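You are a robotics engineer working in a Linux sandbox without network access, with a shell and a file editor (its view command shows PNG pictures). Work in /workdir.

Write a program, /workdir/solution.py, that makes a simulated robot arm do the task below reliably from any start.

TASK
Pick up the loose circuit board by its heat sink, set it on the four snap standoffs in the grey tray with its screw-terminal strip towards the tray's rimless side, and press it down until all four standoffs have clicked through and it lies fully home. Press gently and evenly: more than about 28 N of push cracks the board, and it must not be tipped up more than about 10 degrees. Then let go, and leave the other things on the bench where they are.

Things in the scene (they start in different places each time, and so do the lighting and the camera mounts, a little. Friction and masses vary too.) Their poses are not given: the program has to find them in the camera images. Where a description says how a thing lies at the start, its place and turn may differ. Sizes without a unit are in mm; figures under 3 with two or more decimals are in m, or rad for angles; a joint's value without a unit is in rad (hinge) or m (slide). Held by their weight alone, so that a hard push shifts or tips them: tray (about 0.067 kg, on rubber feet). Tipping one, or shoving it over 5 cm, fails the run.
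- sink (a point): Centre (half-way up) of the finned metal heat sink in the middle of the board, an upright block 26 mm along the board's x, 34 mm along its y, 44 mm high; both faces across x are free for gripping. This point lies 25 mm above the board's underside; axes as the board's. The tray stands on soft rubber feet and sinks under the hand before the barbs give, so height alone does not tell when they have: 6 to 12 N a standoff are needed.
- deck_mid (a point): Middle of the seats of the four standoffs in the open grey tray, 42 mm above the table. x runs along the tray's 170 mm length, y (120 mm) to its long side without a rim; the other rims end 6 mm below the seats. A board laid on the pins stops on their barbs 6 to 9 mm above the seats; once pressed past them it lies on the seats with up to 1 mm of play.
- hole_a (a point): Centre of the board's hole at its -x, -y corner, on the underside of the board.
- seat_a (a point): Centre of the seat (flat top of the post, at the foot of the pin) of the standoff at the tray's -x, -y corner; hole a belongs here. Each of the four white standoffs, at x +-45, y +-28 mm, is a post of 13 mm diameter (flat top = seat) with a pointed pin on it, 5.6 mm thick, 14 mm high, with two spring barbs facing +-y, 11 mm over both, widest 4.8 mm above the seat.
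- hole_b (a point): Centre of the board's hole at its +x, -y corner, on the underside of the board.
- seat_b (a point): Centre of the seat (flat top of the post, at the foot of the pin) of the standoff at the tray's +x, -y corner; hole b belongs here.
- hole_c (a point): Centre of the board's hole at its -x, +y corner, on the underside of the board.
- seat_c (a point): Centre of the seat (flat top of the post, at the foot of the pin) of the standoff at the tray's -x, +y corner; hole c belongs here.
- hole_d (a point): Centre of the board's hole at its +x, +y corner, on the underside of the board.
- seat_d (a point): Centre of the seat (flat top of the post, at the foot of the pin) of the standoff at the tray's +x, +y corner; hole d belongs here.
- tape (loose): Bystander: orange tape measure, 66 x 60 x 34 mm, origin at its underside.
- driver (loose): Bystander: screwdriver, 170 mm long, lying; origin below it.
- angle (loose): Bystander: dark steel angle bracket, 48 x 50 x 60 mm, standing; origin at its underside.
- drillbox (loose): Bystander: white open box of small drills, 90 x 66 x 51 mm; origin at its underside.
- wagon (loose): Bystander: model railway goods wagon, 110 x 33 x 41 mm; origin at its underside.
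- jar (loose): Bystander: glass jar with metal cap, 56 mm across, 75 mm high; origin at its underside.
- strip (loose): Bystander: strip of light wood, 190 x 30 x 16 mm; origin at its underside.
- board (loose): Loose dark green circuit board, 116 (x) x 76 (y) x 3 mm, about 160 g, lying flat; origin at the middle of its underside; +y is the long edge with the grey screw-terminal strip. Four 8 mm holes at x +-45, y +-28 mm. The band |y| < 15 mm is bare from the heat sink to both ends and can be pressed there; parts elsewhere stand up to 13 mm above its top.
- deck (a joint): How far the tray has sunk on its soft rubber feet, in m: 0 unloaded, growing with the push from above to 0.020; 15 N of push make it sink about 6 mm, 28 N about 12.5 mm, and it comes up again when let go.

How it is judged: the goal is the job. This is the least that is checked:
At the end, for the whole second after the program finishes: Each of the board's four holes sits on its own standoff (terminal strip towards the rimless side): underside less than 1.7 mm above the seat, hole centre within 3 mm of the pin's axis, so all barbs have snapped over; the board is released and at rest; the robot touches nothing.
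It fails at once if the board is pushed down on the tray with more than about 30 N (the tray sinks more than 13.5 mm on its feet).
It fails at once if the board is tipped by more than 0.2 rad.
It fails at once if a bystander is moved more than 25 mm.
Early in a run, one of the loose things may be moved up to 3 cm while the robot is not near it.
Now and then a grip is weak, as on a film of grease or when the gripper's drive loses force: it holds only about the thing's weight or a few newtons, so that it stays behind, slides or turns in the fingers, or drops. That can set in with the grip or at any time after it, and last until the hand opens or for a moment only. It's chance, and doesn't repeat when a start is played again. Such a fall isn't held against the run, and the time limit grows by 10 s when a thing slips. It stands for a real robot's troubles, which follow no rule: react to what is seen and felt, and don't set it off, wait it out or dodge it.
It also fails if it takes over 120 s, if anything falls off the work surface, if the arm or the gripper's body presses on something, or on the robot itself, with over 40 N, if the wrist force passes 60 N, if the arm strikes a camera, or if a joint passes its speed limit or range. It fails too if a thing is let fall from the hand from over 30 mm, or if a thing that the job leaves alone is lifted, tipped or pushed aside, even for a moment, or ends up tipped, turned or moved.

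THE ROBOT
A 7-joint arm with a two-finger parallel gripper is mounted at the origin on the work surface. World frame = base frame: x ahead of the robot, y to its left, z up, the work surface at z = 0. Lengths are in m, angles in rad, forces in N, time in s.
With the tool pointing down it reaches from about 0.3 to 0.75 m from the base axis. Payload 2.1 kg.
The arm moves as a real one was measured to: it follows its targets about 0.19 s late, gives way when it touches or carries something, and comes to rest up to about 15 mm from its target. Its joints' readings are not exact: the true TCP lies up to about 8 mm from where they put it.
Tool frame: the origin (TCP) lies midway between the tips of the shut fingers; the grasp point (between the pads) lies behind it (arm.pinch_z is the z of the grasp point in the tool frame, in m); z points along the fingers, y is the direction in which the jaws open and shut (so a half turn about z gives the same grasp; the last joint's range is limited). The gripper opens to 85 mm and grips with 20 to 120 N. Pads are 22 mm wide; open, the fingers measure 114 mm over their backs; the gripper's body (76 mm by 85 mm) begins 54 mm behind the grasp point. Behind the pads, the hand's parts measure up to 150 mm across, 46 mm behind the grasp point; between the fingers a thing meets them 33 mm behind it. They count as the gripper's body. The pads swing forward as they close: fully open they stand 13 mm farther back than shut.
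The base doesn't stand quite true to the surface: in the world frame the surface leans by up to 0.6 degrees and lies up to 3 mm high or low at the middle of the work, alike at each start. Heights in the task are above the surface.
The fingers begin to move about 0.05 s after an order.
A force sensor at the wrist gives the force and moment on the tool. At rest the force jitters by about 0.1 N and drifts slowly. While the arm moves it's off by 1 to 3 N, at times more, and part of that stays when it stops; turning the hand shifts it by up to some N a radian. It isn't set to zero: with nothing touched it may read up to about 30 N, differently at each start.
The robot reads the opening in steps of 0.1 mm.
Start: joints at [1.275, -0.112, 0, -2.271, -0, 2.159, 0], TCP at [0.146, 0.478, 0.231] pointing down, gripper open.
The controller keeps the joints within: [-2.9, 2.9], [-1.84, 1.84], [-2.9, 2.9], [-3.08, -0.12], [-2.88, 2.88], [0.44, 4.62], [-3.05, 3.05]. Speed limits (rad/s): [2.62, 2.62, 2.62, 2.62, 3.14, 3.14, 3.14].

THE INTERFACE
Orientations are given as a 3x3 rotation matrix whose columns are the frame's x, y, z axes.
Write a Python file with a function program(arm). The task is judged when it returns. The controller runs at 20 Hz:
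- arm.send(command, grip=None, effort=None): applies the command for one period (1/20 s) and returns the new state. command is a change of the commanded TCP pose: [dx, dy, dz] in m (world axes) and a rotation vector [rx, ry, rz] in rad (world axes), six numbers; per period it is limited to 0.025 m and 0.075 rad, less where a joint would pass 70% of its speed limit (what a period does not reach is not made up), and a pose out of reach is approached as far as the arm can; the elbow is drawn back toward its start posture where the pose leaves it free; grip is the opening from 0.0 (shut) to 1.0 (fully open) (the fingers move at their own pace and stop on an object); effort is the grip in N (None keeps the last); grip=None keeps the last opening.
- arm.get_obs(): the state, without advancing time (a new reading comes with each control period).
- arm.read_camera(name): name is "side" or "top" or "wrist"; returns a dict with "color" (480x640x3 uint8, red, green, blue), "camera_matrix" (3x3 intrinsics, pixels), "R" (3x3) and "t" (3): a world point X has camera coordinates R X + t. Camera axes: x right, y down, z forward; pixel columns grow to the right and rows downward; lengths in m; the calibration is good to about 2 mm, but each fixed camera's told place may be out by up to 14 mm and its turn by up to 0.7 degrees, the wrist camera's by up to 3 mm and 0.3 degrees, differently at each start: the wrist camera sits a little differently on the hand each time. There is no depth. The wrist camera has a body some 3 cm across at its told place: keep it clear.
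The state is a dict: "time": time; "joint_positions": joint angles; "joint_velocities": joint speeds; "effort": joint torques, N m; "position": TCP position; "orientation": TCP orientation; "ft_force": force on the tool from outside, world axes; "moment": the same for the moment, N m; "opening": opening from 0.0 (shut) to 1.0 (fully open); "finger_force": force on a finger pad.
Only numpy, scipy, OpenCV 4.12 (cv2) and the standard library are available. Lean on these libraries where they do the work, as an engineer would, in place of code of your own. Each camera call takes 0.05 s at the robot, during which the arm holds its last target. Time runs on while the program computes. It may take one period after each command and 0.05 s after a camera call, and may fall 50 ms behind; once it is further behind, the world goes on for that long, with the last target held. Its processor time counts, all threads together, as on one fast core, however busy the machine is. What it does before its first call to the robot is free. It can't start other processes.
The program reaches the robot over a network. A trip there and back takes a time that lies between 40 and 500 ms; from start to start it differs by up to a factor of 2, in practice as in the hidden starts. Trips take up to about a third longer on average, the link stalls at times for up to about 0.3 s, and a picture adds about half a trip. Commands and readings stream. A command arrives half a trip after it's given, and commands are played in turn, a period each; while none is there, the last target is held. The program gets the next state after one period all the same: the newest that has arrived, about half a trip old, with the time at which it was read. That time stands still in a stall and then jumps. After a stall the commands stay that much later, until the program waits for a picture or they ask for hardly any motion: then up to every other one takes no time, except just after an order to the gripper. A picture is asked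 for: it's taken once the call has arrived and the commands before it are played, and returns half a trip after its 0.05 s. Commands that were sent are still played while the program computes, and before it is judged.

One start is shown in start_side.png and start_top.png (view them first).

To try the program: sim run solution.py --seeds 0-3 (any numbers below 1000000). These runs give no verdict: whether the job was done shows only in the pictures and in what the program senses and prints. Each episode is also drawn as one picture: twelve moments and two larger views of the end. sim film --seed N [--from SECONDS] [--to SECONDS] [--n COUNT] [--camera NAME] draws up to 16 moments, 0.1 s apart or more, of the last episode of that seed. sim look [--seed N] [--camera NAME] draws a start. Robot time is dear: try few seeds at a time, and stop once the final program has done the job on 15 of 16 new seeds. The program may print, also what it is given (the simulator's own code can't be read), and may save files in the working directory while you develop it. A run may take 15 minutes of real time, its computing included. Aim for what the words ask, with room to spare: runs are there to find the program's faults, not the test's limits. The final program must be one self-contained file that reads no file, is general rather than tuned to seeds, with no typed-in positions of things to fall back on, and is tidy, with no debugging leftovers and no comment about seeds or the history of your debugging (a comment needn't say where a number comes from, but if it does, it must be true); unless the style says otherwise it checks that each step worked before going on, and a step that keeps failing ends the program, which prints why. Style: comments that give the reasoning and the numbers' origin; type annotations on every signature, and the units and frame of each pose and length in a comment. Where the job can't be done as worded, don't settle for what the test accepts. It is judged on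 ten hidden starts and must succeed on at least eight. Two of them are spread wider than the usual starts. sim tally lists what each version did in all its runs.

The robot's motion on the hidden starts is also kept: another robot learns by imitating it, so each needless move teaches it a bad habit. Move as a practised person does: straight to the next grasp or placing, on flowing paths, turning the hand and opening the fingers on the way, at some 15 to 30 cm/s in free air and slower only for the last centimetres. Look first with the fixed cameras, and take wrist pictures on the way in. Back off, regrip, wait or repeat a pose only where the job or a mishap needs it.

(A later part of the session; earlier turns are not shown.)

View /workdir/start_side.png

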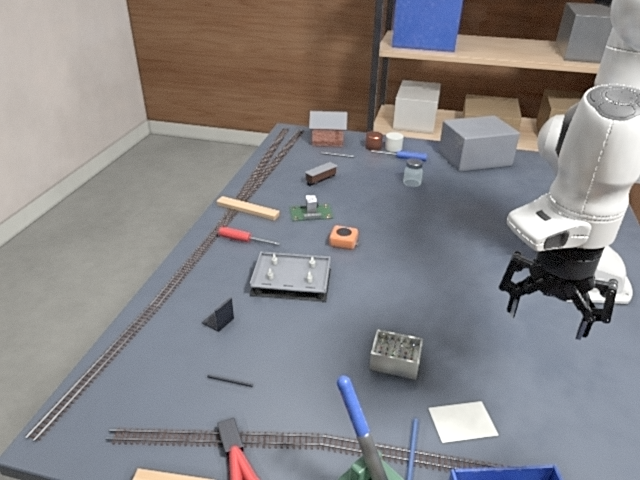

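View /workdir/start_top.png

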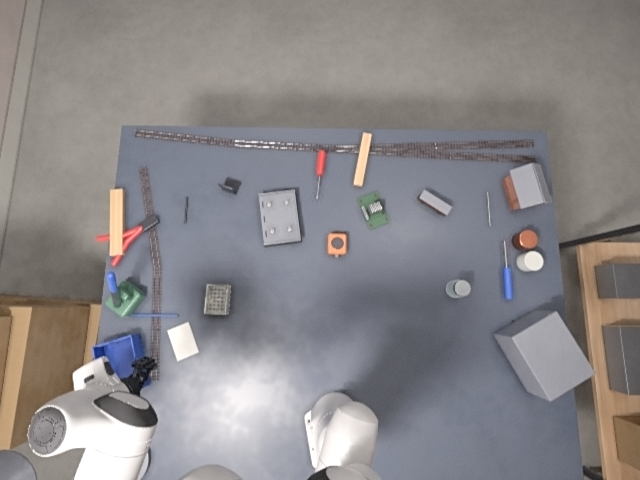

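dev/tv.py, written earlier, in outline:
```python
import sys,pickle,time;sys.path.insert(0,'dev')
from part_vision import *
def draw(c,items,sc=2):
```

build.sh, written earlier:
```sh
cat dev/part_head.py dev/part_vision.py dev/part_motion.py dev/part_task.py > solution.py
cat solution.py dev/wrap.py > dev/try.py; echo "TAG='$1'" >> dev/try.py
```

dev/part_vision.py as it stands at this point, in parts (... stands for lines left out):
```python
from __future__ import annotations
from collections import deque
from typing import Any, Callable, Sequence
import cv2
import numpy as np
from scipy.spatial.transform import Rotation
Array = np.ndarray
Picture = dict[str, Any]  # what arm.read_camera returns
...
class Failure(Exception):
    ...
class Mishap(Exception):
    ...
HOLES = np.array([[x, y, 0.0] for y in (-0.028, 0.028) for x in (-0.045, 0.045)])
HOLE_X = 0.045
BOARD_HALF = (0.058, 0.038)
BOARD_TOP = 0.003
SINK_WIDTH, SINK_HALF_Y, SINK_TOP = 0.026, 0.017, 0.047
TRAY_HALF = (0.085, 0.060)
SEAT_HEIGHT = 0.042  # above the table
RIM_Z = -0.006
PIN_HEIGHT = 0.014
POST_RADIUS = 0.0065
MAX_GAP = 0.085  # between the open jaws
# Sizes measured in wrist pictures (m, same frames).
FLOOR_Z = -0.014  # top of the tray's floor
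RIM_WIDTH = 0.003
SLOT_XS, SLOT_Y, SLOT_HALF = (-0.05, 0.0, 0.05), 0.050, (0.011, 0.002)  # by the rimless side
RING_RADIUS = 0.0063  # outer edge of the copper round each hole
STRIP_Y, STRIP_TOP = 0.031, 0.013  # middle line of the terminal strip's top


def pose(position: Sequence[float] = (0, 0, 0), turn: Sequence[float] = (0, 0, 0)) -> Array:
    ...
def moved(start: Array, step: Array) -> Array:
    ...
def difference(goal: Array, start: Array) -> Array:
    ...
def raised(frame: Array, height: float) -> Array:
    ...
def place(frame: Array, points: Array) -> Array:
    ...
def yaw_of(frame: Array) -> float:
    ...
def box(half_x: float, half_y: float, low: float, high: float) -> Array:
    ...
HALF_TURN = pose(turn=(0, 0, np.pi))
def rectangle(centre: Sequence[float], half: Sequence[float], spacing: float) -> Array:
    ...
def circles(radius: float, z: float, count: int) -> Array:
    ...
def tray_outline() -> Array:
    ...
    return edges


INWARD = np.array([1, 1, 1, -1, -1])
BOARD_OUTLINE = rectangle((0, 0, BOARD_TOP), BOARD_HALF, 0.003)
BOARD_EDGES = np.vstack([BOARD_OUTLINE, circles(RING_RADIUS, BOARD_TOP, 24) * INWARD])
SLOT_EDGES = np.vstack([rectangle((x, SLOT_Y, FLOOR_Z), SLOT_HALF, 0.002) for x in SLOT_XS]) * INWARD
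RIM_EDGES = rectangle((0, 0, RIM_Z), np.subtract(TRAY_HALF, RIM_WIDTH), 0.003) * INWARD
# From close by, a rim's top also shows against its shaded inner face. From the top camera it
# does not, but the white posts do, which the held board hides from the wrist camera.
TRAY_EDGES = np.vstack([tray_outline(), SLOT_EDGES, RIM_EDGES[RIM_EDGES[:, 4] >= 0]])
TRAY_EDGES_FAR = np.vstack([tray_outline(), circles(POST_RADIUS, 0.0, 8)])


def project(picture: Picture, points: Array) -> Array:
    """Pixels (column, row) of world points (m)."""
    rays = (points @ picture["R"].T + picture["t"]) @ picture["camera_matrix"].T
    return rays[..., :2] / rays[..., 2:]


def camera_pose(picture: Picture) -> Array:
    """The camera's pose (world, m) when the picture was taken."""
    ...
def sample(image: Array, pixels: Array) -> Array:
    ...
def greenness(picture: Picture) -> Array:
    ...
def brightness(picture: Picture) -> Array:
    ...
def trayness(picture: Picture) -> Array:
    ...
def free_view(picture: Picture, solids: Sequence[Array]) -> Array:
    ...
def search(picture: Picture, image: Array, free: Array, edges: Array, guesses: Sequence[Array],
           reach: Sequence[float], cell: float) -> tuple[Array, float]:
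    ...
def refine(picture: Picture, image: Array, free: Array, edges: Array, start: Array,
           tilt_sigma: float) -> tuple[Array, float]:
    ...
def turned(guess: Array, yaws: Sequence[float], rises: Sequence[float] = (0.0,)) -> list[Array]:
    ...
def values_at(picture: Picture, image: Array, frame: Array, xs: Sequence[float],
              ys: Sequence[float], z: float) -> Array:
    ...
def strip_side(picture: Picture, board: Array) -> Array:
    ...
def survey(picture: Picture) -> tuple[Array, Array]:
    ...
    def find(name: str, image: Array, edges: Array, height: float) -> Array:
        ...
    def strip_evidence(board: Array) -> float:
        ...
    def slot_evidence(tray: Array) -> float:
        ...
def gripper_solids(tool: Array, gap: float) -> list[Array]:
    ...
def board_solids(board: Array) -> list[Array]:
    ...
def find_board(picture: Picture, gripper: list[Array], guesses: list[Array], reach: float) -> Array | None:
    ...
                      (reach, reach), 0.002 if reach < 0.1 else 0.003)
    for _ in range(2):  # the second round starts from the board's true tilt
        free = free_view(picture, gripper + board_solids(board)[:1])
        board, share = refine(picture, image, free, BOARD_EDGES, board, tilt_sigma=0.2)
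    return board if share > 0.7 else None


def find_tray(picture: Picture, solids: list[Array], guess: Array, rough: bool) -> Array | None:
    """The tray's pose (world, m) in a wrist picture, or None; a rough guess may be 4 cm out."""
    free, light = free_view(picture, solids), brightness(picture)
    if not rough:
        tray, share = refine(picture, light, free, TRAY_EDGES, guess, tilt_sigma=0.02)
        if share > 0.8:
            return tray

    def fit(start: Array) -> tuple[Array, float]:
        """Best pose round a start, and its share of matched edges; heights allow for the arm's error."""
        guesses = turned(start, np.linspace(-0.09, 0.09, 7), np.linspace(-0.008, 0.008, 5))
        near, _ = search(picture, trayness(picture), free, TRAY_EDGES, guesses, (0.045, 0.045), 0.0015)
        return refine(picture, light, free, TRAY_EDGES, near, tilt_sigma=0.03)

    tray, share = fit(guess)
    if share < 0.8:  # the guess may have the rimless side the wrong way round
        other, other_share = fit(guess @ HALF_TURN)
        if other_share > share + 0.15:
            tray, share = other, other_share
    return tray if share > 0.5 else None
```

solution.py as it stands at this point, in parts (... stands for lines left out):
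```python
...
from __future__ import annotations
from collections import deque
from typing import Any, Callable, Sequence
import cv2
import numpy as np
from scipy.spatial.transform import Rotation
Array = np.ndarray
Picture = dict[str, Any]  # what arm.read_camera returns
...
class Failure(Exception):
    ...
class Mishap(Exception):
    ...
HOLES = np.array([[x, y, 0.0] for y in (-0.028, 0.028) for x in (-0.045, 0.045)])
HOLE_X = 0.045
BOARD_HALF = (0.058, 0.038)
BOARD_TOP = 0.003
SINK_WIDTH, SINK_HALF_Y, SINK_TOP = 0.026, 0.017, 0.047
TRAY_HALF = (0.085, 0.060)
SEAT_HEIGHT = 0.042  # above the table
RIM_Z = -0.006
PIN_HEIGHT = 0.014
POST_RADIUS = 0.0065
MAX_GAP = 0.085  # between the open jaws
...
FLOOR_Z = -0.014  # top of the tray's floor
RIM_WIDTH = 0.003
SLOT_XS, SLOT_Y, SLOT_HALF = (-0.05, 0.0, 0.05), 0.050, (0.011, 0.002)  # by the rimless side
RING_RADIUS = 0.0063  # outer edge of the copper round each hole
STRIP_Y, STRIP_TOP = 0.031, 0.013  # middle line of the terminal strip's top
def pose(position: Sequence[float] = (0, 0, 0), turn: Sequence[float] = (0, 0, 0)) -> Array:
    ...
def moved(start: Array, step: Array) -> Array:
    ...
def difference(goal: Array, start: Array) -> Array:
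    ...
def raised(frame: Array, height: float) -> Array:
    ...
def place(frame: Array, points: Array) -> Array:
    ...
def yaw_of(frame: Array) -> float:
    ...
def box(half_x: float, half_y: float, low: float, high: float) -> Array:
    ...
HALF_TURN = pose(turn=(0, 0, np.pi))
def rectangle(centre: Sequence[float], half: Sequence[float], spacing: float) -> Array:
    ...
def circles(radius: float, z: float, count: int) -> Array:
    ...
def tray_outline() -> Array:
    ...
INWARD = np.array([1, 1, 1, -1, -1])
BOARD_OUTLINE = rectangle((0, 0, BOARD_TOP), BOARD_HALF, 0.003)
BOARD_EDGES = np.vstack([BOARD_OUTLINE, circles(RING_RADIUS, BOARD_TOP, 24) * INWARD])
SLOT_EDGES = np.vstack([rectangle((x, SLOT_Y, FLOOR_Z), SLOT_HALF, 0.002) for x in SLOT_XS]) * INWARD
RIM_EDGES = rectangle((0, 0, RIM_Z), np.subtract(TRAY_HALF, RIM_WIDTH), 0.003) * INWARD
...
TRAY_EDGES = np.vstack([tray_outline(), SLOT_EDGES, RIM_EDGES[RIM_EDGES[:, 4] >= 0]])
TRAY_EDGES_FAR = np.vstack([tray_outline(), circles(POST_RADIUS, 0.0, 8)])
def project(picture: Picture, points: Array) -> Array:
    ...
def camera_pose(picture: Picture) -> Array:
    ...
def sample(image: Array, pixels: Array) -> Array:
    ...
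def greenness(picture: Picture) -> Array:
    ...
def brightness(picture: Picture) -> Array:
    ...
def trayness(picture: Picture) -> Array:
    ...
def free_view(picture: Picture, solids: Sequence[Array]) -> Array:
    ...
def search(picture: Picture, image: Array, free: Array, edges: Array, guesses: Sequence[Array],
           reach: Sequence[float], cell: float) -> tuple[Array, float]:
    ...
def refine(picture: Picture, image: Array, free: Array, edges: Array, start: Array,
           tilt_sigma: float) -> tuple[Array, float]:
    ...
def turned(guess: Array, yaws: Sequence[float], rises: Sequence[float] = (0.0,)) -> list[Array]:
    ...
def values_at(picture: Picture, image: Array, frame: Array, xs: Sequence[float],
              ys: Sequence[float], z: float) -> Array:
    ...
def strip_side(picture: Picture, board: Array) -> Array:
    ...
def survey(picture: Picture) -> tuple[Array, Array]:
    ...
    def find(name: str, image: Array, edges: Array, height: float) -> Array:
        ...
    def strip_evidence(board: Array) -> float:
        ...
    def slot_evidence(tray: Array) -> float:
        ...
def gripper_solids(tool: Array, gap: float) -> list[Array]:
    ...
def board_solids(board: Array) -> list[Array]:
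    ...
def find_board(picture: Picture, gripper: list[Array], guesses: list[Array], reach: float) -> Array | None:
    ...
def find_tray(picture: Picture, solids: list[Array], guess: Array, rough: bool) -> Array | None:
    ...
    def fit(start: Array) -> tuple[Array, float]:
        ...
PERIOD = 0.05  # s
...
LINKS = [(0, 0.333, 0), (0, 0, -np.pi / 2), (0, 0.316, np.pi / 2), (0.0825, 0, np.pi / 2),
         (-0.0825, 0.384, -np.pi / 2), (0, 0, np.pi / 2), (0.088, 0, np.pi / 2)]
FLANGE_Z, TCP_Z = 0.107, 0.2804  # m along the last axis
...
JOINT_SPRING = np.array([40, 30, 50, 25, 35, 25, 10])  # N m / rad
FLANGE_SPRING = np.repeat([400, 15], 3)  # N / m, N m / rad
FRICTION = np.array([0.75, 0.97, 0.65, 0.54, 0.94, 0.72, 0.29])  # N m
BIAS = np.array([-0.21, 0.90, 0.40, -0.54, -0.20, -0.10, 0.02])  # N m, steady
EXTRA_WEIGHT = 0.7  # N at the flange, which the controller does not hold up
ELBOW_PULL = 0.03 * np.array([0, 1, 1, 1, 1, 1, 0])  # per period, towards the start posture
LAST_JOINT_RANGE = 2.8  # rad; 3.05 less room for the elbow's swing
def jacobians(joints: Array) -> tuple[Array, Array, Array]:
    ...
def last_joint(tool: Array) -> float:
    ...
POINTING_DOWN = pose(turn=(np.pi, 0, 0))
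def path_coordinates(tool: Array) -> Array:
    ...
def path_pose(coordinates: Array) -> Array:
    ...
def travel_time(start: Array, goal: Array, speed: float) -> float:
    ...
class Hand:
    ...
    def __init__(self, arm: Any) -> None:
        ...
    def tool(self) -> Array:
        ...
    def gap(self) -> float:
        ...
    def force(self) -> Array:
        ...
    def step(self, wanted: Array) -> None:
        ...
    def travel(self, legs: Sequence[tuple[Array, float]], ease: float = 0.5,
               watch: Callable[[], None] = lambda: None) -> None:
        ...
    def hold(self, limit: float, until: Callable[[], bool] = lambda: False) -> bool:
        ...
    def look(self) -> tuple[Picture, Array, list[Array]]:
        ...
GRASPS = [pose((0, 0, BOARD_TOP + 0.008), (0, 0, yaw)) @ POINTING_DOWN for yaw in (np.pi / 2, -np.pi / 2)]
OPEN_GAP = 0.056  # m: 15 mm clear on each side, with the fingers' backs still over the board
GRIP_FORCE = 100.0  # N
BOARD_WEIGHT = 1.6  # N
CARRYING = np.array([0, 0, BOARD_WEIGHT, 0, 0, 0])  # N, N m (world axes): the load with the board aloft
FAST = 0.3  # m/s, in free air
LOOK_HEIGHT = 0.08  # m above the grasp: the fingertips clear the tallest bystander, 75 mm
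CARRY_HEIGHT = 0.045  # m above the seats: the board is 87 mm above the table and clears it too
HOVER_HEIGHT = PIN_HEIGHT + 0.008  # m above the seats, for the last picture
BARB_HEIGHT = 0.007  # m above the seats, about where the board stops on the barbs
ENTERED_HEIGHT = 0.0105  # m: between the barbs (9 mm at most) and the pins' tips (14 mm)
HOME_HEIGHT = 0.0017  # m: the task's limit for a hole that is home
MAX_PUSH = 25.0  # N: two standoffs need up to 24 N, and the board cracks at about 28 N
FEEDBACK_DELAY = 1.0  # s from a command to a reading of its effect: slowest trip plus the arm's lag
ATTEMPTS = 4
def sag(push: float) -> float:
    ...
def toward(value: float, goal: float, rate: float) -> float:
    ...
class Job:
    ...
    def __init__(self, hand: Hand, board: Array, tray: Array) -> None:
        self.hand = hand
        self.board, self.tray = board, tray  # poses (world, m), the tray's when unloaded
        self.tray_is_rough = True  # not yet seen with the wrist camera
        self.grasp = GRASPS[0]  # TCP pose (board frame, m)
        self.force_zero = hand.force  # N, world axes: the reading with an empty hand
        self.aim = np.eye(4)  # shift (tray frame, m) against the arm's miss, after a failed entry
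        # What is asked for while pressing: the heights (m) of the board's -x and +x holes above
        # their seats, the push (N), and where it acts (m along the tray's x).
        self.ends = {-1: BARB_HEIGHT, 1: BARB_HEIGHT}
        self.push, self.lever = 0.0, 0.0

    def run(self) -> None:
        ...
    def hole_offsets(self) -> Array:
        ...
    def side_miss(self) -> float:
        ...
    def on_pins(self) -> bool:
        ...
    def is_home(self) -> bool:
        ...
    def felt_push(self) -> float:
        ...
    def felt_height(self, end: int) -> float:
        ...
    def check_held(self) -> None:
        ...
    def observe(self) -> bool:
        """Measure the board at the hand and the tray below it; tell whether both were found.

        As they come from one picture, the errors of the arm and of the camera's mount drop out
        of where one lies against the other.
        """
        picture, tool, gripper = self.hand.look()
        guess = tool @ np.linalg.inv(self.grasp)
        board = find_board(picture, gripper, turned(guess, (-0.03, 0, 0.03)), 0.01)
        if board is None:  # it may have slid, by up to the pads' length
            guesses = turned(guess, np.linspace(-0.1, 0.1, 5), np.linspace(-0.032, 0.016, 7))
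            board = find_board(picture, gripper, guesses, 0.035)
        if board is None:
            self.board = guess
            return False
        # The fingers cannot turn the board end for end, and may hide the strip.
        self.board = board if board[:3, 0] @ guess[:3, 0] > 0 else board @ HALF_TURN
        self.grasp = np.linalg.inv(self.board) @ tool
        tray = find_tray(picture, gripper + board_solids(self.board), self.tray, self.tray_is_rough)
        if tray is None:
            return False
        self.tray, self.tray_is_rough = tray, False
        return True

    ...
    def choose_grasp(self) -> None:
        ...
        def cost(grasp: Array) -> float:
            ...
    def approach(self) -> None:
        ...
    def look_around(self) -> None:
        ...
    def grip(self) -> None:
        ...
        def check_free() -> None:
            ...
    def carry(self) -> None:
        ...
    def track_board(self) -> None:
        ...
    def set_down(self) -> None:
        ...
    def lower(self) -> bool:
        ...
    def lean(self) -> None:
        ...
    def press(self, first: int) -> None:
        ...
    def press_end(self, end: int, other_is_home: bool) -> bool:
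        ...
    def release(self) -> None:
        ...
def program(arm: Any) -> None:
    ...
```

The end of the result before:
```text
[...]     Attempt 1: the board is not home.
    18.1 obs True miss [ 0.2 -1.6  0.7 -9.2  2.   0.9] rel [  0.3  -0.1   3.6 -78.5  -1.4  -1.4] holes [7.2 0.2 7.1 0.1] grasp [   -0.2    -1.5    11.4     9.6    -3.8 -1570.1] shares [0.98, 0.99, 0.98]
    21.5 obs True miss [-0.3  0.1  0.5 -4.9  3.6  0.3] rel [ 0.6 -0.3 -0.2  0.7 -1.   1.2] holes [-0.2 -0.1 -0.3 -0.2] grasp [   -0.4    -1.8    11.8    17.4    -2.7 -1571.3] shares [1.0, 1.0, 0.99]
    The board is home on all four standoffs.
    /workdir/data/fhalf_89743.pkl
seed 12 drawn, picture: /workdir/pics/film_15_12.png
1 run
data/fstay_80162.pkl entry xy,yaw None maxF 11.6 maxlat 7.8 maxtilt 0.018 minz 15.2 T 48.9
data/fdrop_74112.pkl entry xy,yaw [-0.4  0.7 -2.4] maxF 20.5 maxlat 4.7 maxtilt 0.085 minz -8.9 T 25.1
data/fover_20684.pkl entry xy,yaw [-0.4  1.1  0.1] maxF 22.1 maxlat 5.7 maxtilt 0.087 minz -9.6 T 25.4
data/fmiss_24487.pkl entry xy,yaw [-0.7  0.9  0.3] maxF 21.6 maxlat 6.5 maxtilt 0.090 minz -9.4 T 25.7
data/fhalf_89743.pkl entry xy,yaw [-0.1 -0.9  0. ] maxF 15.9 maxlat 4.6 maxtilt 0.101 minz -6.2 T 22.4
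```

```bash
cd /workdir; cat > dev/ov.py <<'E'
import sys,pickle;sys.path.insert(0,'.');sys.path.insert(0,'dev')
from solution import *
from tv import draw,show
ims=[]
for a in sys.argv[1:]:
    f,k=a.split(':');d=pickle.load(open(f,'rb'));c=d['pics'][int(k)];j=d['log'][min(c['i'],len(d['log'])-1)]['job']
    tic=np.linalg.inv(camera_pose(d['pics'][0]))@(lambda o:np.r_[np.c_[o['orientation'],o['position']],[[0,0,0,1]]])(d['pics'][0]['obs'])
    tool=camera_pose(c)@tic;b=tool@np.linalg.inv(j['grasp']);print(show(j['tray']))
    fr=free_view(c,gripper_solids(tool,c['obs']['opening']*.085)+board_solids(b))
    im=draw(c,[(place(j['tray'],TRAY_EDGES[:,:3]),(255,0,0)),(place(b,BOARD_EDGES[:,:3]),(0,0,255))])
    cs,_=cv2.findContours(cv2.resize((1-fr).astype('u1'),None,fx=2,fy=2),cv2.RETR_LIST,cv2.CHAIN_APPROX_SIMPLE);cv2.drawContours(im,cs,-1,(255,255,0),1)
    ims.append(im[100:,150:1230])
cv2.imwrite('m.png',np.vstack([np.hstack(ims[i:i+2]) for i in range(0,len(ims),2)])[...,::-1])
E
python3 dev/ov.py data/fstay_80162.pkl:5 data/fstay_80162.pkl:6 data/fmiss_24487.pkl:3 data/fmiss_24487.pkl:6
```

View /workdir/m.png

```text
[ 585.94 -204.56   36.08    4.8     2.45  248.21]
[ 585.64 -203.02   35.77    7.34   -9.96  237.96]
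[ 494.59 -141.89   46.63    2.53   -0.07 -438.86]
[ 494.05 -140.8    46.27   18.91   -4.86 -442.96]
```

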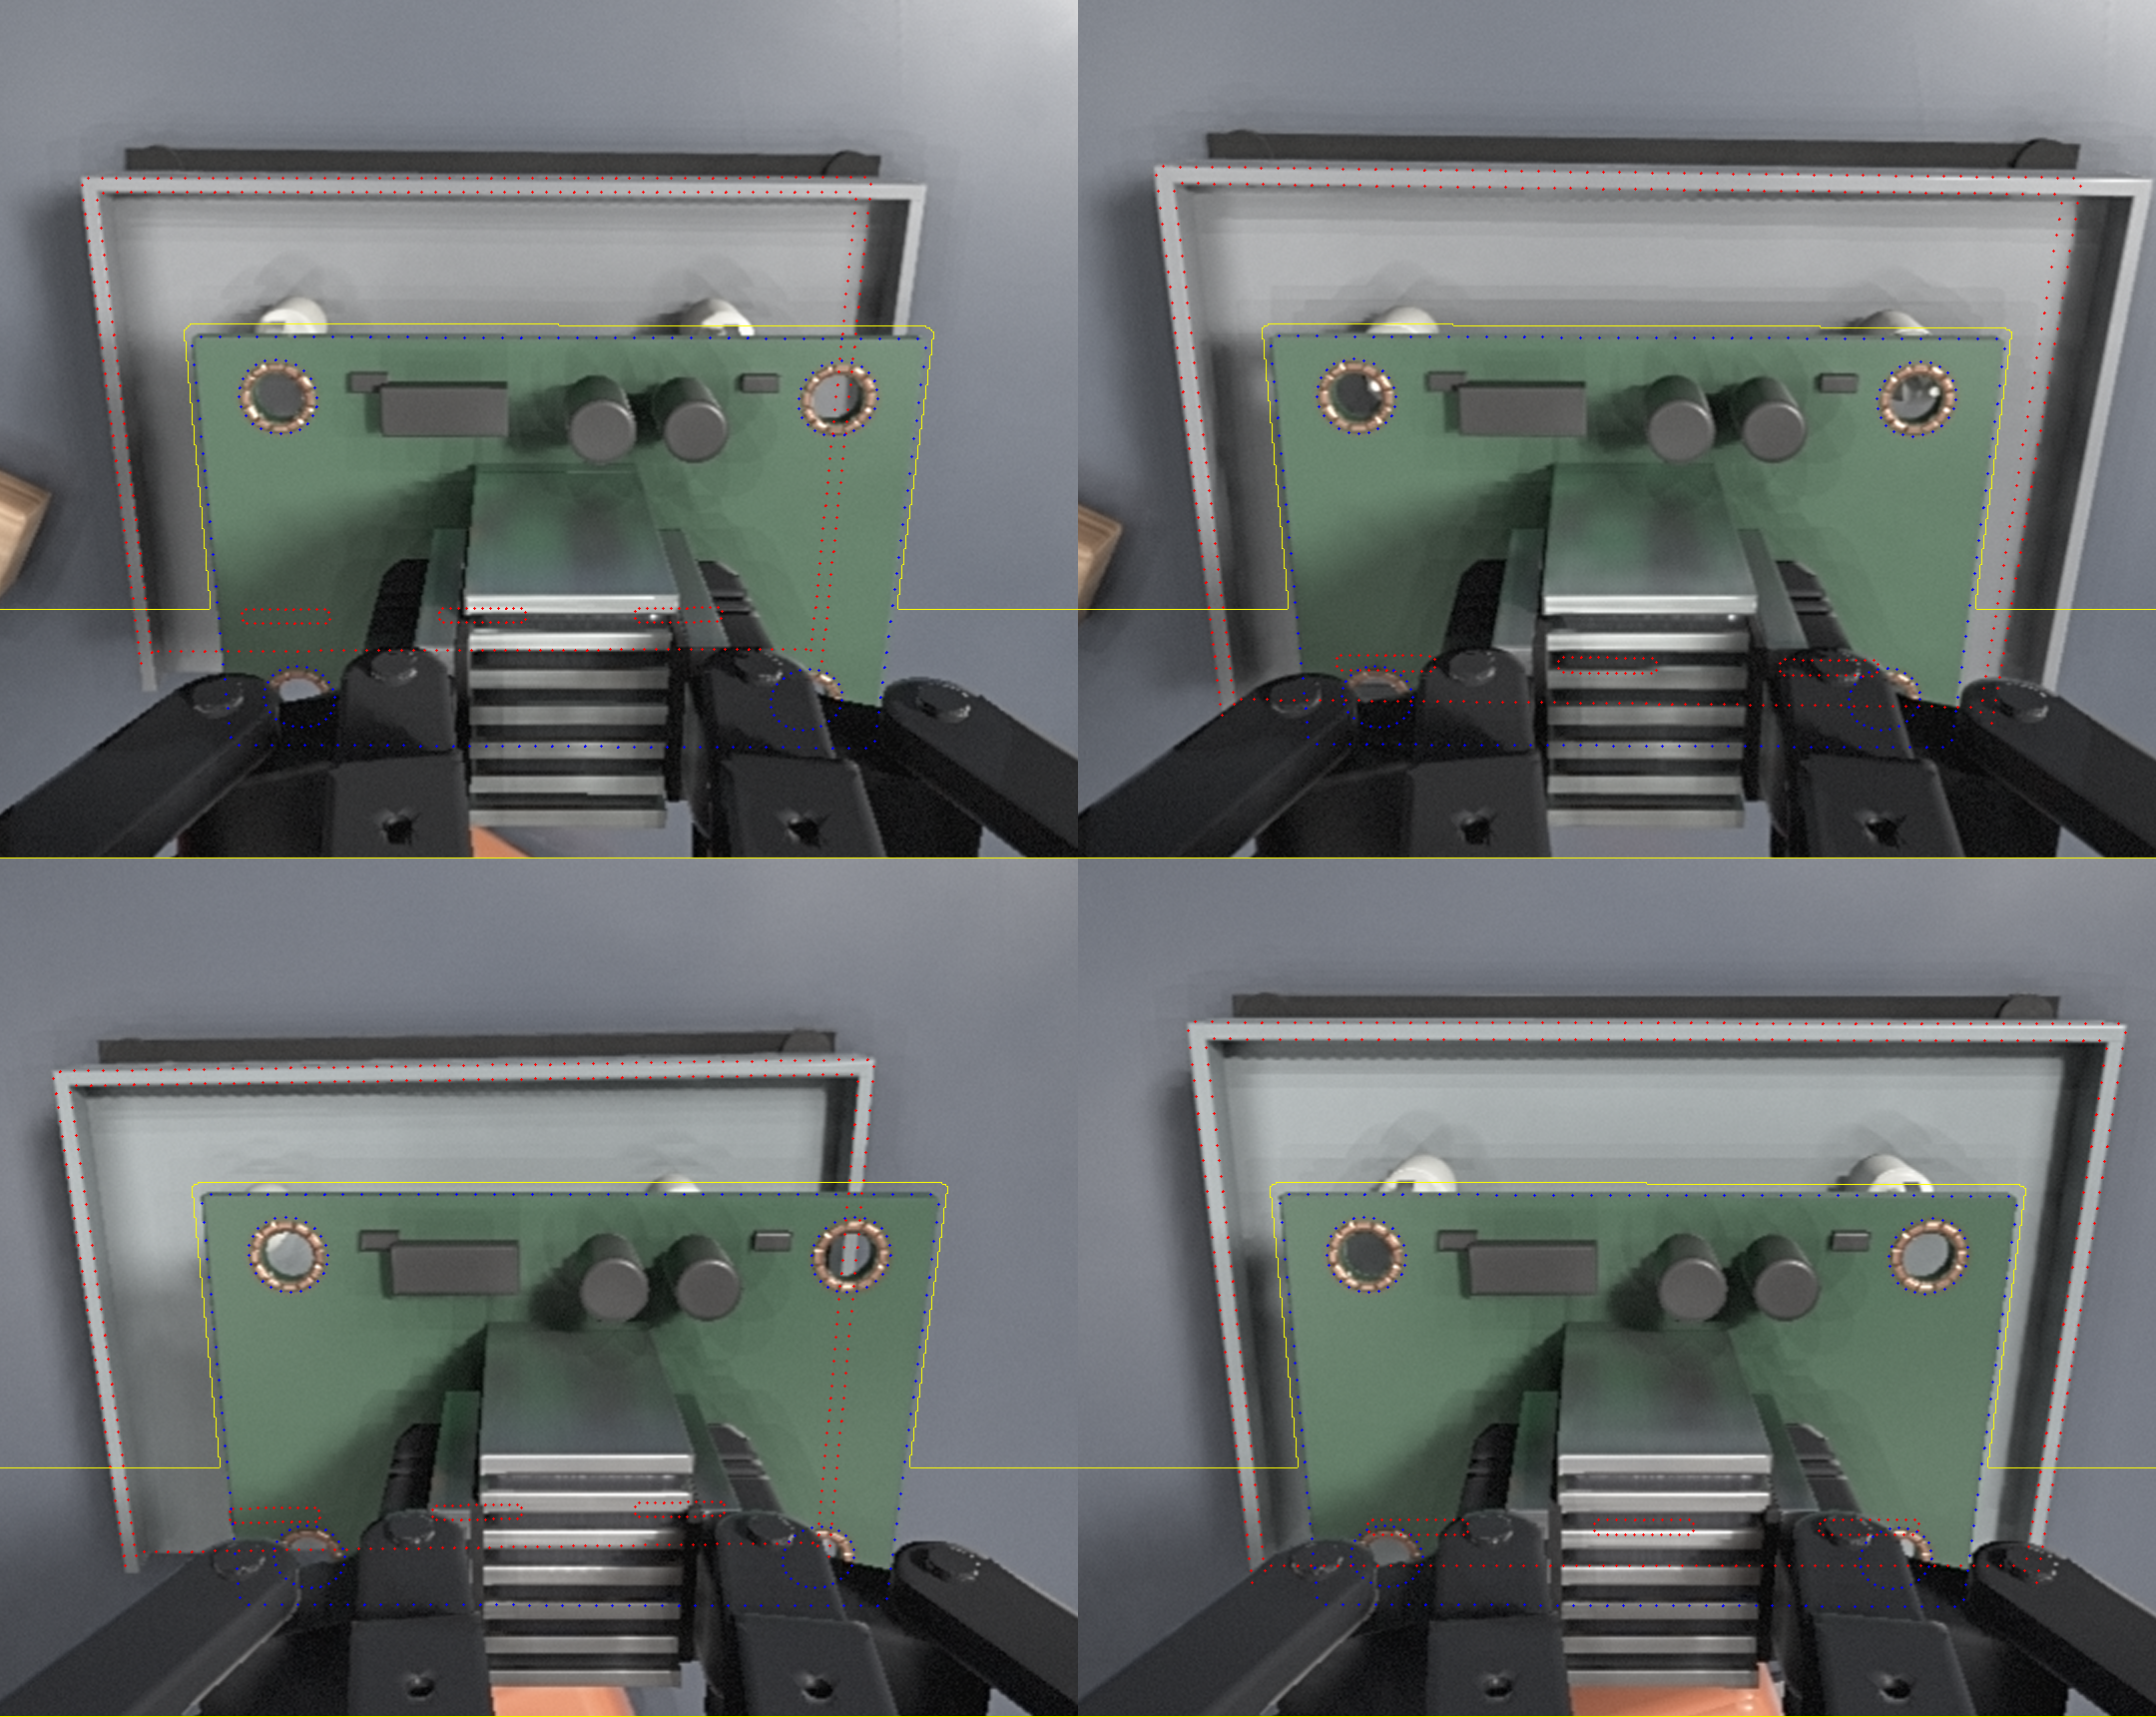

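```bash
cd /workdir; cat > dev/rs.py <<'E'
import sys,pickle;sys.path.insert(0,'.');sys.path.insert(0,'dev')
from solution import *
np.set_printoptions(precision=1,suppress=True,linewidth=250)
for f,k in (('data/fmiss_24487.pkl',6),('data/fmiss_24487.pkl',4),('data/c_98498.pkl',4),('data/b_96152.pkl',4),('data/b_42901.pkl',4)):
    d=pickle.load(open(f,'rb'));c=d['pics'][k];T=d['log'][c['i']]['job']['tray']
    img=cv2.GaussianBlur(brightness(c),(0,0),.8);offs=np.arange(-24,13)*.00025
    sy=np.sign((np.linalg.inv(T)@camera_pose(c))[1,3]);print(f,k,(np.linalg.inv(T)@camera_pose(c))[:3,3]*1e3)
    for x in np.linspace(-.075,.075,7):
        v=values_at(c,img,T,[x],sy*(.06+offs),RIM_Z if sy<0 else FLOOR_Z)[:,0];print('%4.0f'%(x*1e3),v.astype(int)[::1], offs[1:][np.argmin(np.diff(v))]*1e3-.125)
E
python3 dev/rs.py
```

```text
data/fmiss_24487.pkl 6 [ 13.4 -74.4 177.1]
 -75 [ 50  48  48  46  46  45  44  41  41  48  66 101 136 167 179 184 183 182 182 185 193 200 198 183 163 147 133 119 111 108 108 109 111 112 112 112 112] -0.125
 -50 [102  89  82  78  79  80  79  78  77  81  90 117 142 166 179 184 186 185 186 189 194 198 192 178 159 143 124  97  74  59  51  50  52  53  55  55  55] 0.625
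 -25 [ 92  81  76  75  76  75  73  72  72  78  89 113 140 164 180 184 185 184 184 186 188 189 183 171 158 144 126 104  80  65  58  56  56  56  57  57  58] 0.875
   0 [ 89  80  78  78  78  78  77  76  76  81  92 111 140 163 180 184 185 185 185 186 186 186 178 167 154 143 128 107  83  68  60  59  59  60  61  61  62] 0.875
  25 [ 95  89  87  88  88  89  87  86  85  88  97 113 141 162 178 183 184 183 182 183 182 181 173 160 146 137 127 109  86  71  64  62  63  63  63  63  63] 0.875
  50 [101  94  91  91  91  92  91  91  92  95 105 121 146 166 180 186 186 185 185 185 184 181 172 157 145 135 125 105  82  65  61  59  60  62  63  63  62] 0.875
  75 [ 84  79  76  74  72  70  68  66  64  66  82 109 142 166 181 186 186 186 186 186 186 182 174 158 144 131 119  98  78  62  59  58  59  61  62  64  65] 0.625
data/fmiss_24487.pkl 4 [  2.1 -79.8 180.3]
 -75 [157 155 156 155 154 152 151 149 145 137 124 110  99  90  84  80  78  76  74  72  70  72  82 105 141 169 186 187 186 184 183 184 185 186 179 168 155] -3.3750000000000004
 -50 [158 156 155 154 154 155 154 152 148 138 127 115 105  97  90  88  86  84  82  81  79  81  90 107 137 161 179 184 185 184 182 182 181 180 174 164 151] 2.875
 -25 [156 154 152 151 151 151 151 149 146 136 123 106  93  85  81  83  83  83  82  81  81  84  95 113 140 162 177 183 183 182 182 182 181 180 174 162 149] -3.3750000000000004
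   0 [157 155 153 153 152 152 151 150 147 142 132 120 106  94  85  80  79  79  80  80  81  84  96 115 141 162 175 181 181 180 180 180 180 178 173 160 147] -3.125
  25 [158 156 155 154 154 154 154 152 149 142 129 115 101  92  87  86  88  88  89  89  90  94 106 124 146 167 178 183 184 183 183 184 184 181 174 157 145] 2.625
  50 [161 160 159 159 159 159 159 158 155 151 138 124 107  96  91  91  93  94  94  94  94  98 106 126 147 169 179 184 185 184 184 184 184 181 174 161 145] -3.125
  75 [119 119 118 117 116 116 116 115 115 115 114 111 107 100  93  84  78  73  69  64  63  69  82 114 144 169 180 184 185 185 185 185 185 183 177 166 152] 2.875
data/c_98498.pkl 4 [ 10.2 -76.4 180.9]
 -75 [146 145 144 144 143 142 142 142 141 142 145 151 165 179 194 199 202 202 202 202 202 199 189 174 152 137 126 123 125 128 129 131 132 133 133 132 132] -0.125
 -50 [168 168 167 166 167 168 170 171 171 170 174 184 198 214 218 213 203 198 195 195 196 195 188 167 143 117 104  93  83  66  51  40  36  36  36  38  40] 0.125
 -25 [100 100 101 102 104 106 108 109 111 114 117 119 122 123 124 122 120 120 120 121 122 121 118 111 103  98  97  93  80  61  46  39  37  37  37  37  37] 1.125
   0 [ 73  70  68  67  67  67  67  66  65  66  71  80  95 111 123 125 122 119 117 116 115 114 110 104  97  91  84  75  62  49  40  36  36  36  37  38  39] 0.875
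  25 [ 77  75  74  73  73  73  73  72  72  74  79  90 103 116 122 124 123 121 119 118 117 113 109 100  94  90  88  83  73  57  45  38  36  38  39  40  40] 1.125
  50 [ 82  81  79  79  79  79  80  80  82  85  91  98 110 119 125 126 125 123 122 121 120 117 112 106  98  96  94  90  71  55  42  39  39  39  40  41  42] 0.875
  75 [122 120 118 116 115 115 115 114 114 115 119 128 138 147 153 156 156 157 157 158 158 156 152 140 128 115 101  82  62  47  41  39  40  40  41  42  42] 0.875
data/b_96152.pkl 4 [ 10.2 -75.6 174.6]
 -75 [152 151 150 149 148 146 145 144 142 142 144 154 173 197 209 214 213 212 211 211 211 208 201 186 160 139 122 115 113 113 114 114 115 116 117 117 117] -0.125
 -50 [140 138 137 136 137 138 139 139 139 140 143 148 152 154 154 152 149 148 147 147 147 147 143 136 126 116 108  99  87  71  57  47  45  44  44  44  44] 1.125
 -25 [109 108 106 104 103 100  98  95  92  92  96 105 129 151 165 160 150 143 140 141 141 140 135 127 119 113 110 103  90  68  52  42  38  38  40  41  41] 1.125
   0 [111 110 109 108 107 104 101  97  93  91  95 108 134 165 176 169 155 148 144 142 141 139 135 129 122 117 112 101  82  61  46  40  39  40  40  40  40] 1.125
  25 [113 112 111 110 110 108 105 101  98  97 100 112 128 148 154 154 151 149 148 147 147 146 142 135 124 115 107  99  84  67  51  43  40  41  43  43  43] 1.125
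  50 [119 117 115 113 112 112 111 109 107 108 112 125 147 167 181 182 181 179 178 178 178 178 171 157 139 121 110 101  91  72  56  45  42  42  43  43  43] 1.125
  75 [154 153 152 151 149 148 147 145 143 142 145 153 173 193 210 216 214 213 212 212 213 213 211 195 170 141 121 106  90  67  52  43  41  41  42  43  44] 0.125
data/b_42901.pkl 4 [ -7.8  74.6 175.3]
 -75 [161 161 161 161 161 161 161 161 161 162 162 162 162 162 162 162 161 161 161 162 163 162 157 147 123  97  71  59  53  52  54  54  55  54  54  54  54] 0.125
 -50 [164 164 164 164 165 165 165 165 165 165 166 166 166 167 167 167 167 168 168 167 168 166 161 149 127 104  77  63  55  54  55  55  56  57  57  57  56] 0.375
 -25 [166 165 165 165 166 166 166 166 166 166 166 166 167 167 166 166 167 167 167 166 165 163 159 144 121  94  71  58  52  52  53  54  56  56  56  56  55] 0.125
   0 [167 167 167 167 167 167 167 167 167 167 167 167 167 167 167 167 167 167 167 167 167 166 163 149 128  99  76  60  52  52  52  52  51  51  51  52  52] 0.125
  25 [172 172 172 172 172 171 171 172 172 172 172 173 172 172 171 171 172 172 172 171 172 172 169 155 132 100  77  63  59  59  59  60  60  61  61  61  61] 0.125
  50 [174 173 173 173 173 173 173 173 174 174 174 174 175 175 175 175 175 176 176 176 176 177 174 162 140 109  84  66  62  62  63  63  64  63  64  64  63] 0.125
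  75 [165 165 165 165 165 165 166 166 166 166 166 166 166 167 167 167 167 167 167 168 170 175 175 167 142 112  86  71  68  67  68  68  67  67  66  64  63] 0.125
```

```bash
cd /workdir; python3 - <<'E'
s=open('dev/part_vision.py').read()
s=s.replace("FLOOR_Z = -0.014  # top of the tray's floor\n","FLOOR_Z, UNDERSIDE_Z = -0.014, -0.017  # of the tray's floor\n")
a=s.index("def find_tray")
s=s[:a]+'''def find_tray(picture: Picture, solids: list[Array], guess: Array, rough: bool) -> Array | None:
    """The tray's pose (world, m) in a wrist picture, or None; a rough guess may be 4 cm out."""
    free, light = free_view(picture, solids), brightness(picture)

    def fit(start: Array, tilt_sigma: float) -> tuple[Array, float]:
        """Refine a pose (world, m). A wall that faces the camera ends at its lower edge, not its top."""
        eye = (np.linalg.inv(start) @ camera_pose(picture))[:2, 3]
        outline = TRAY_OUTLINE.copy()
        outline[np.sum((eye - outline[:, :2]) * outline[:, 3:], axis=1) > 0, 2] = UNDERSIDE_Z
        return refine(picture, light, free, np.vstack([outline, TRAY_DETAILS]), start, tilt_sigma)

    def best_fit(start: Array) -> tuple[Array, float]:
        """Search and fit at several heights round a start (world, m), and keep the best match.

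        The shadow at the foot of a rim looks like the edge of a tray that lies a centimetre
        lower. Such a fit matches fewer edges, and is also marked down for its height.
        """
        image, edges = trayness(picture), np.vstack([TRAY_OUTLINE, TRAY_DETAILS])
        fits = [fit(search(picture, image, free, edges, turned(start, np.linspace(-0.075, 0.075, 7), [rise]),
                           (0.045, 0.045), 0.0015)[0], tilt_sigma=0.03)
                for rise in (-0.003, 0.0, 0.003, 0.006)]
        return max(fits, key=lambda fitted: fitted[1] - 0.1 * ((fitted[0][2, 3] - start[2, 3]) / 0.01) ** 2)

    if not rough:
        tray, share = fit(guess, tilt_sigma=0.02)
        if share > 0.92:
            return tray
    tray, share = best_fit(guess)
    if share < 0.75:  # the guess may have the rimless side the wrong way round
        other, other_share = best_fit(guess @ HALF_TURN)
        if other_share > share + 0.15:
            tray, share = other, other_share
    return tray if share > 0.5 else None
'''
a=s.index("RIM_EDGES =");b=s.index("def project")
s=s[:a]+'''RIM_EDGES = rectangle((0, 0, RIM_Z), np.subtract(TRAY_HALF, RIM_WIDTH), 0.003) * INWARD
TRAY_OUTLINE = tray_outline()
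# From close by, the slots show, and a rim's top against its shaded inner face. The top camera
# cannot resolve these well, but sees the white posts, which a held board hides from the wrist.
TRAY_DETAILS = np.vstack([SLOT_EDGES, RIM_EDGES[RIM_EDGES[:, 4] >= 0]])
TRAY_EDGES_FAR = np.vstack([TRAY_OUTLINE, circles(POST_RADIUS, 0.0, 8)])


'''+s[b:]
open('dev/part_vision.py','w').write(s)
E
sh dev/build.sh d; sed -i 's/TRAY_EDGES\[/np.vstack([TRAY_OUTLINE,TRAY_DETAILS])[/' dev/ov.py
cat > dev/reg.py <<'E'
import sys,pickle,glob,time;sys.path.insert(0,'.');sys.path.insert(0,'dev')
import solution as S
from solution import *
np.set_printoptions(precision=1,suppress=True,linewidth=250)
def show(T): return np.r_[T[:3,3]*1e3,T[2,:2]*1e3,yaw_of(T)*1e3]
SH=[];_rf=S.refine
def rf(*a,**k):
    r=_rf(*a,**k);SH.append((round(r[1],2),round(float(r[0][2,3])*1e3)));return r
S.refine=rf
for f in sorted(sum((glob.glob(g) for g in sys.argv[1:]),[])):
    d=pickle.load(open(f,'rb'));L=d['log'];P=d['pics']
    tic=np.linalg.inv(camera_pose(P[0]))@(lambda o:np.r_[np.c_[o['orientation'],o['position']],[[0,0,0,1]]])(P[0]['obs'])
    i0=next(i for i,l in enumerate(L) if not l['job']['tray_is_rough']);guess=L[i0-1]['job']['tray'];T=guess
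    print(f,'guess',show(guess))
    for n,c in enumerate([c for c in P if c['i']>=i0 and c['name']=='wrist'][:3]):
        j=L[min(c['i'],len(L)-1)]['job'];tool=camera_pose(c)@tic;b=tool@np.linalg.inv(j['grasp'])
        SH.clear();t=time.process_time();T=find_tray(c,gripper_solids(tool,c['obs']['opening']*.085)+board_solids(b),T,n==0)
        print('    ',show(T)-show(guess),SH,round(time.process_time()-t,2),'rel %s'%show(np.linalg.inv(T)@b) if c['obs']['opening']>.5 else '')
E
python3 dev/reg.py 'data/b_*' 'data/c_*' 'data/f*'
```

```text
data/b_11107.pkl guess [ 562.  -105.5   43.8    0.     0.  -392.7]
     [16.8 -7.5  2.6  3.   3.7  0.6] [(0.94, 46), (0.92, 46), (0.92, 46), (0.94, 46)] 0.23 
     [16.8 -7.   2.   7.3 -1.7 -0.7] [(0.97, 46)] 0.01 
     [16.6 -6.8  1.8 11.7 -2.8 -0.9] [(0.93, 46)] 0.01 
data/b_42901.pkl guess [467.5 168.   50.2   0.    0.   64.2]
     [ 3.5  9.9 -3.3 16.1 -7.5 -9.3] [(0.99, 47), (0.99, 47), (0.99, 47), (0.99, 47)] 0.13 
     [ 2.7 10.6 -3.3 21.9 -7.  -8.9] [(1.0, 47)] 0.01 
     [ 2.3 10.5 -3.5 23.9 -6.6 -7.9] [(1.0, 47)] 0.01 rel [ 0.4  0.2 -0.2  0.4 -1.9 -1.4]
data/b_96152.pkl guess [ 457.  -289.    46.2    0.     0.  -359.4]
     [ -1.2  19.3   0.5   7.4 -22.3 -27.6] [(0.95, 47), (0.95, 47), (0.95, 47), (0.95, 47)] 0.13 
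     [ -1.4  20.2   0.9  10.4 -17.7 -28. ] [(0.95, 47)] 0.01 
     [ -1.5  20.5   1.   13.6 -17.9 -27.2] [(0.98, 47)] 0.01 rel [-1.4  0.4 -0.   9.2  6.  -2. ]
data/c_15673.pkl guess [ 519.5 -216.    48.     0.     0.   -97.6]
     [  5.2  -3.1   2.5   3.8  -4.  -31.7] [(0.85, 50), (0.84, 51), (0.84, 51), (0.85, 50)] 0.14 
     [  5.   -2.5   2.2  12.2  -7.6 -33.2] [(0.87, 50), (0.87, 50), (0.87, 50), (0.87, 50), (0.87, 50)] 0.14 
     [  4.6  -1.6   2.3  22.2 -10.2 -33.1] [(0.74, 50), (0.74, 50), (0.74, 50), (0.74, 50), (0.74, 50), (0.54, -17), (0.65, 50), (0.65, 50), (0.56, -14)] 0.26 rel [-0.9 -0.8 -0.3  4.  -8.  -2.3]
data/c_2886.pkl guess [ 518.   206.5   48.3    0.     0.  -228.5]
     [ 31.3   9.5   0.6   5.6  24.5 -20.3] [(0.72, 49), (0.72, 49), (0.72, 49), (0.71, 49), (0.61, 49), (0.6, 50), (0.6, 50), (0.6, 50)] 0.24 
     [ 30.9  10.   -1.1  18.9  15.5 -27.6] [(0.85, 47), (0.88, 47), (0.88, 47), (0.88, 47), (0.58, 52)] 0.13 
     [ 30.4   9.8  -1.2  20.4   3.6 -34.3] [(0.97, 47)] 0.01 rel [-0.5 -0.4 -0.2 -1.5 -1.5  1.1]
data/c_98498.pkl guess [ 486.   114.5   45.6    0.     0.  -195.1]
     [  5.7  -3.7  -1.2   4.6  -5.7 -19.1] [(0.99, 44), (0.99, 44), (0.99, 44), (0.99, 44)] 0.12 
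     [  5.4  -3.3  -1.4   9.8  -9.3 -18.3] [(0.93, 44)] 0.01 
     [  4.4  -2.8  -1.3  21.4  -9.  -18.6] [(0.91, 44), (0.91, 44), (0.91, 44), (0.91, 44), (0.91, 44)] 0.13 rel [-0.2 -0.2  0.3  2.  12.4 -2.7]
data/fdrop_74112.pkl guess [510.  137.5  46.7   0.    0.  228.5]
     [-6.3 -5.  -0.3 12.7 -0.   0.6] [(0.96, 46), (0.96, 46), (0.96, 46), (0.96, 46)] 0.12 
     [-6.8 -4.8  0.  17.9 -3.9  4. ] [(1.0, 47)] 0.01 
     [-7.5 -4.6  0.1 22.5 -3.8  4. ] [(0.92, 47), (0.92, 47), (0.92, 47), (0.92, 47), (0.92, 47)] 0.13 rel [ 0.8  0.2 -0.1 -3.9 -5.2 -0.8]
data/fhalf_89743.pkl guess [ 540.5  225.5   49.7    0.     0.  -295.1]
     [  6.   -3.7  -1.1  14.3  -2.  -16.3] [(0.99, 49), (0.99, 49), (0.99, 49), (0.99, 49)] 0.12 
     [  5.7  -3.3  -1.5  21.3   2.1 -14.4] [(0.98, 48)] 0.01 
     [  5.6  -3.9  -2.   25.1   0.3 -14.7] [(0.98, 48)] 0.01 rel [  -0.1   -0.1    6.7 -100.5  -17.2   -0.5]
data/fmiss_24487.pkl guess [ 475.5 -140.    45.9    0.     0.  -426. ]
     [ 19.1  -1.9   0.4   5.6  -7.5 -14.8] [(0.99, 46), (0.99, 46), (0.99, 46), (0.99, 46)] 0.12 
     [ 19.3  -1.1  -0.1   9.2  -4.9 -16. ] [(1.0, 46)] 0.01 
     [ 19.   -0.7   0.4  11.9  -3.1 -16.5] [(1.0, 46)] 0.01 
data/fover_20684.pkl guess [ 532.5 -168.    44.4    0.     0.  -328.5]
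     [ -3.8   3.7   1.3  11.7 -10.8  -5. ] [(0.84, 46), (0.84, 46), (0.84, 46), (0.84, 46)] 0.12 
     [-4.2  4.1 -2.1 19.4 -7.5 -5.4] [(0.8, 42), (0.8, 42), (0.8, 42), (0.8, 42), (0.8, 42)] 0.13 
     [-4.1  4.   1.8 22.3 -3.8 -4.7] [(1.0, 46)] 0.01 
data/fstay_80162.pkl guess [ 577.  -212.    46.3    0.     0.   261.8]
     [  3.9   5.4   3.    2.5 -15.8 -23.1] [(0.98, 49), (0.98, 49), (0.98, 49), (0.98, 49)] 0.12 
     [  3.6   6.3   2.5   5.9 -20.1 -24.1] [(0.98, 49)] 0.01 
     [  3.5   6.4   3.    9.7 -19.9 -23.6] [(0.98, 49)] 0.01
```

```bash
cd /workdir; python3 dev/ov.py data/c_2886.pkl:3 data/c_15673.pkl:5 data/c_15673.pkl:2 data/fover_20684.pkl:3; python3 -c "
import cv2;cv2.imwrite('m.png',cv2.resize(cv2.imread('m.png'),None,fx=.7,fy=.7,interpolation=cv2.INTER_AREA))"
```

View /workdir/m.png

```text
[ 549.87  215.38   47.86    3.9     6.04 -261.36]
[ 524.22 -218.79   50.17   15.64  -13.22 -130.04]
[ 519.5  -216.     48.      0.      0.    -97.57]
[ 528.72 -164.31   45.64   11.83  -11.64 -333.32]
```

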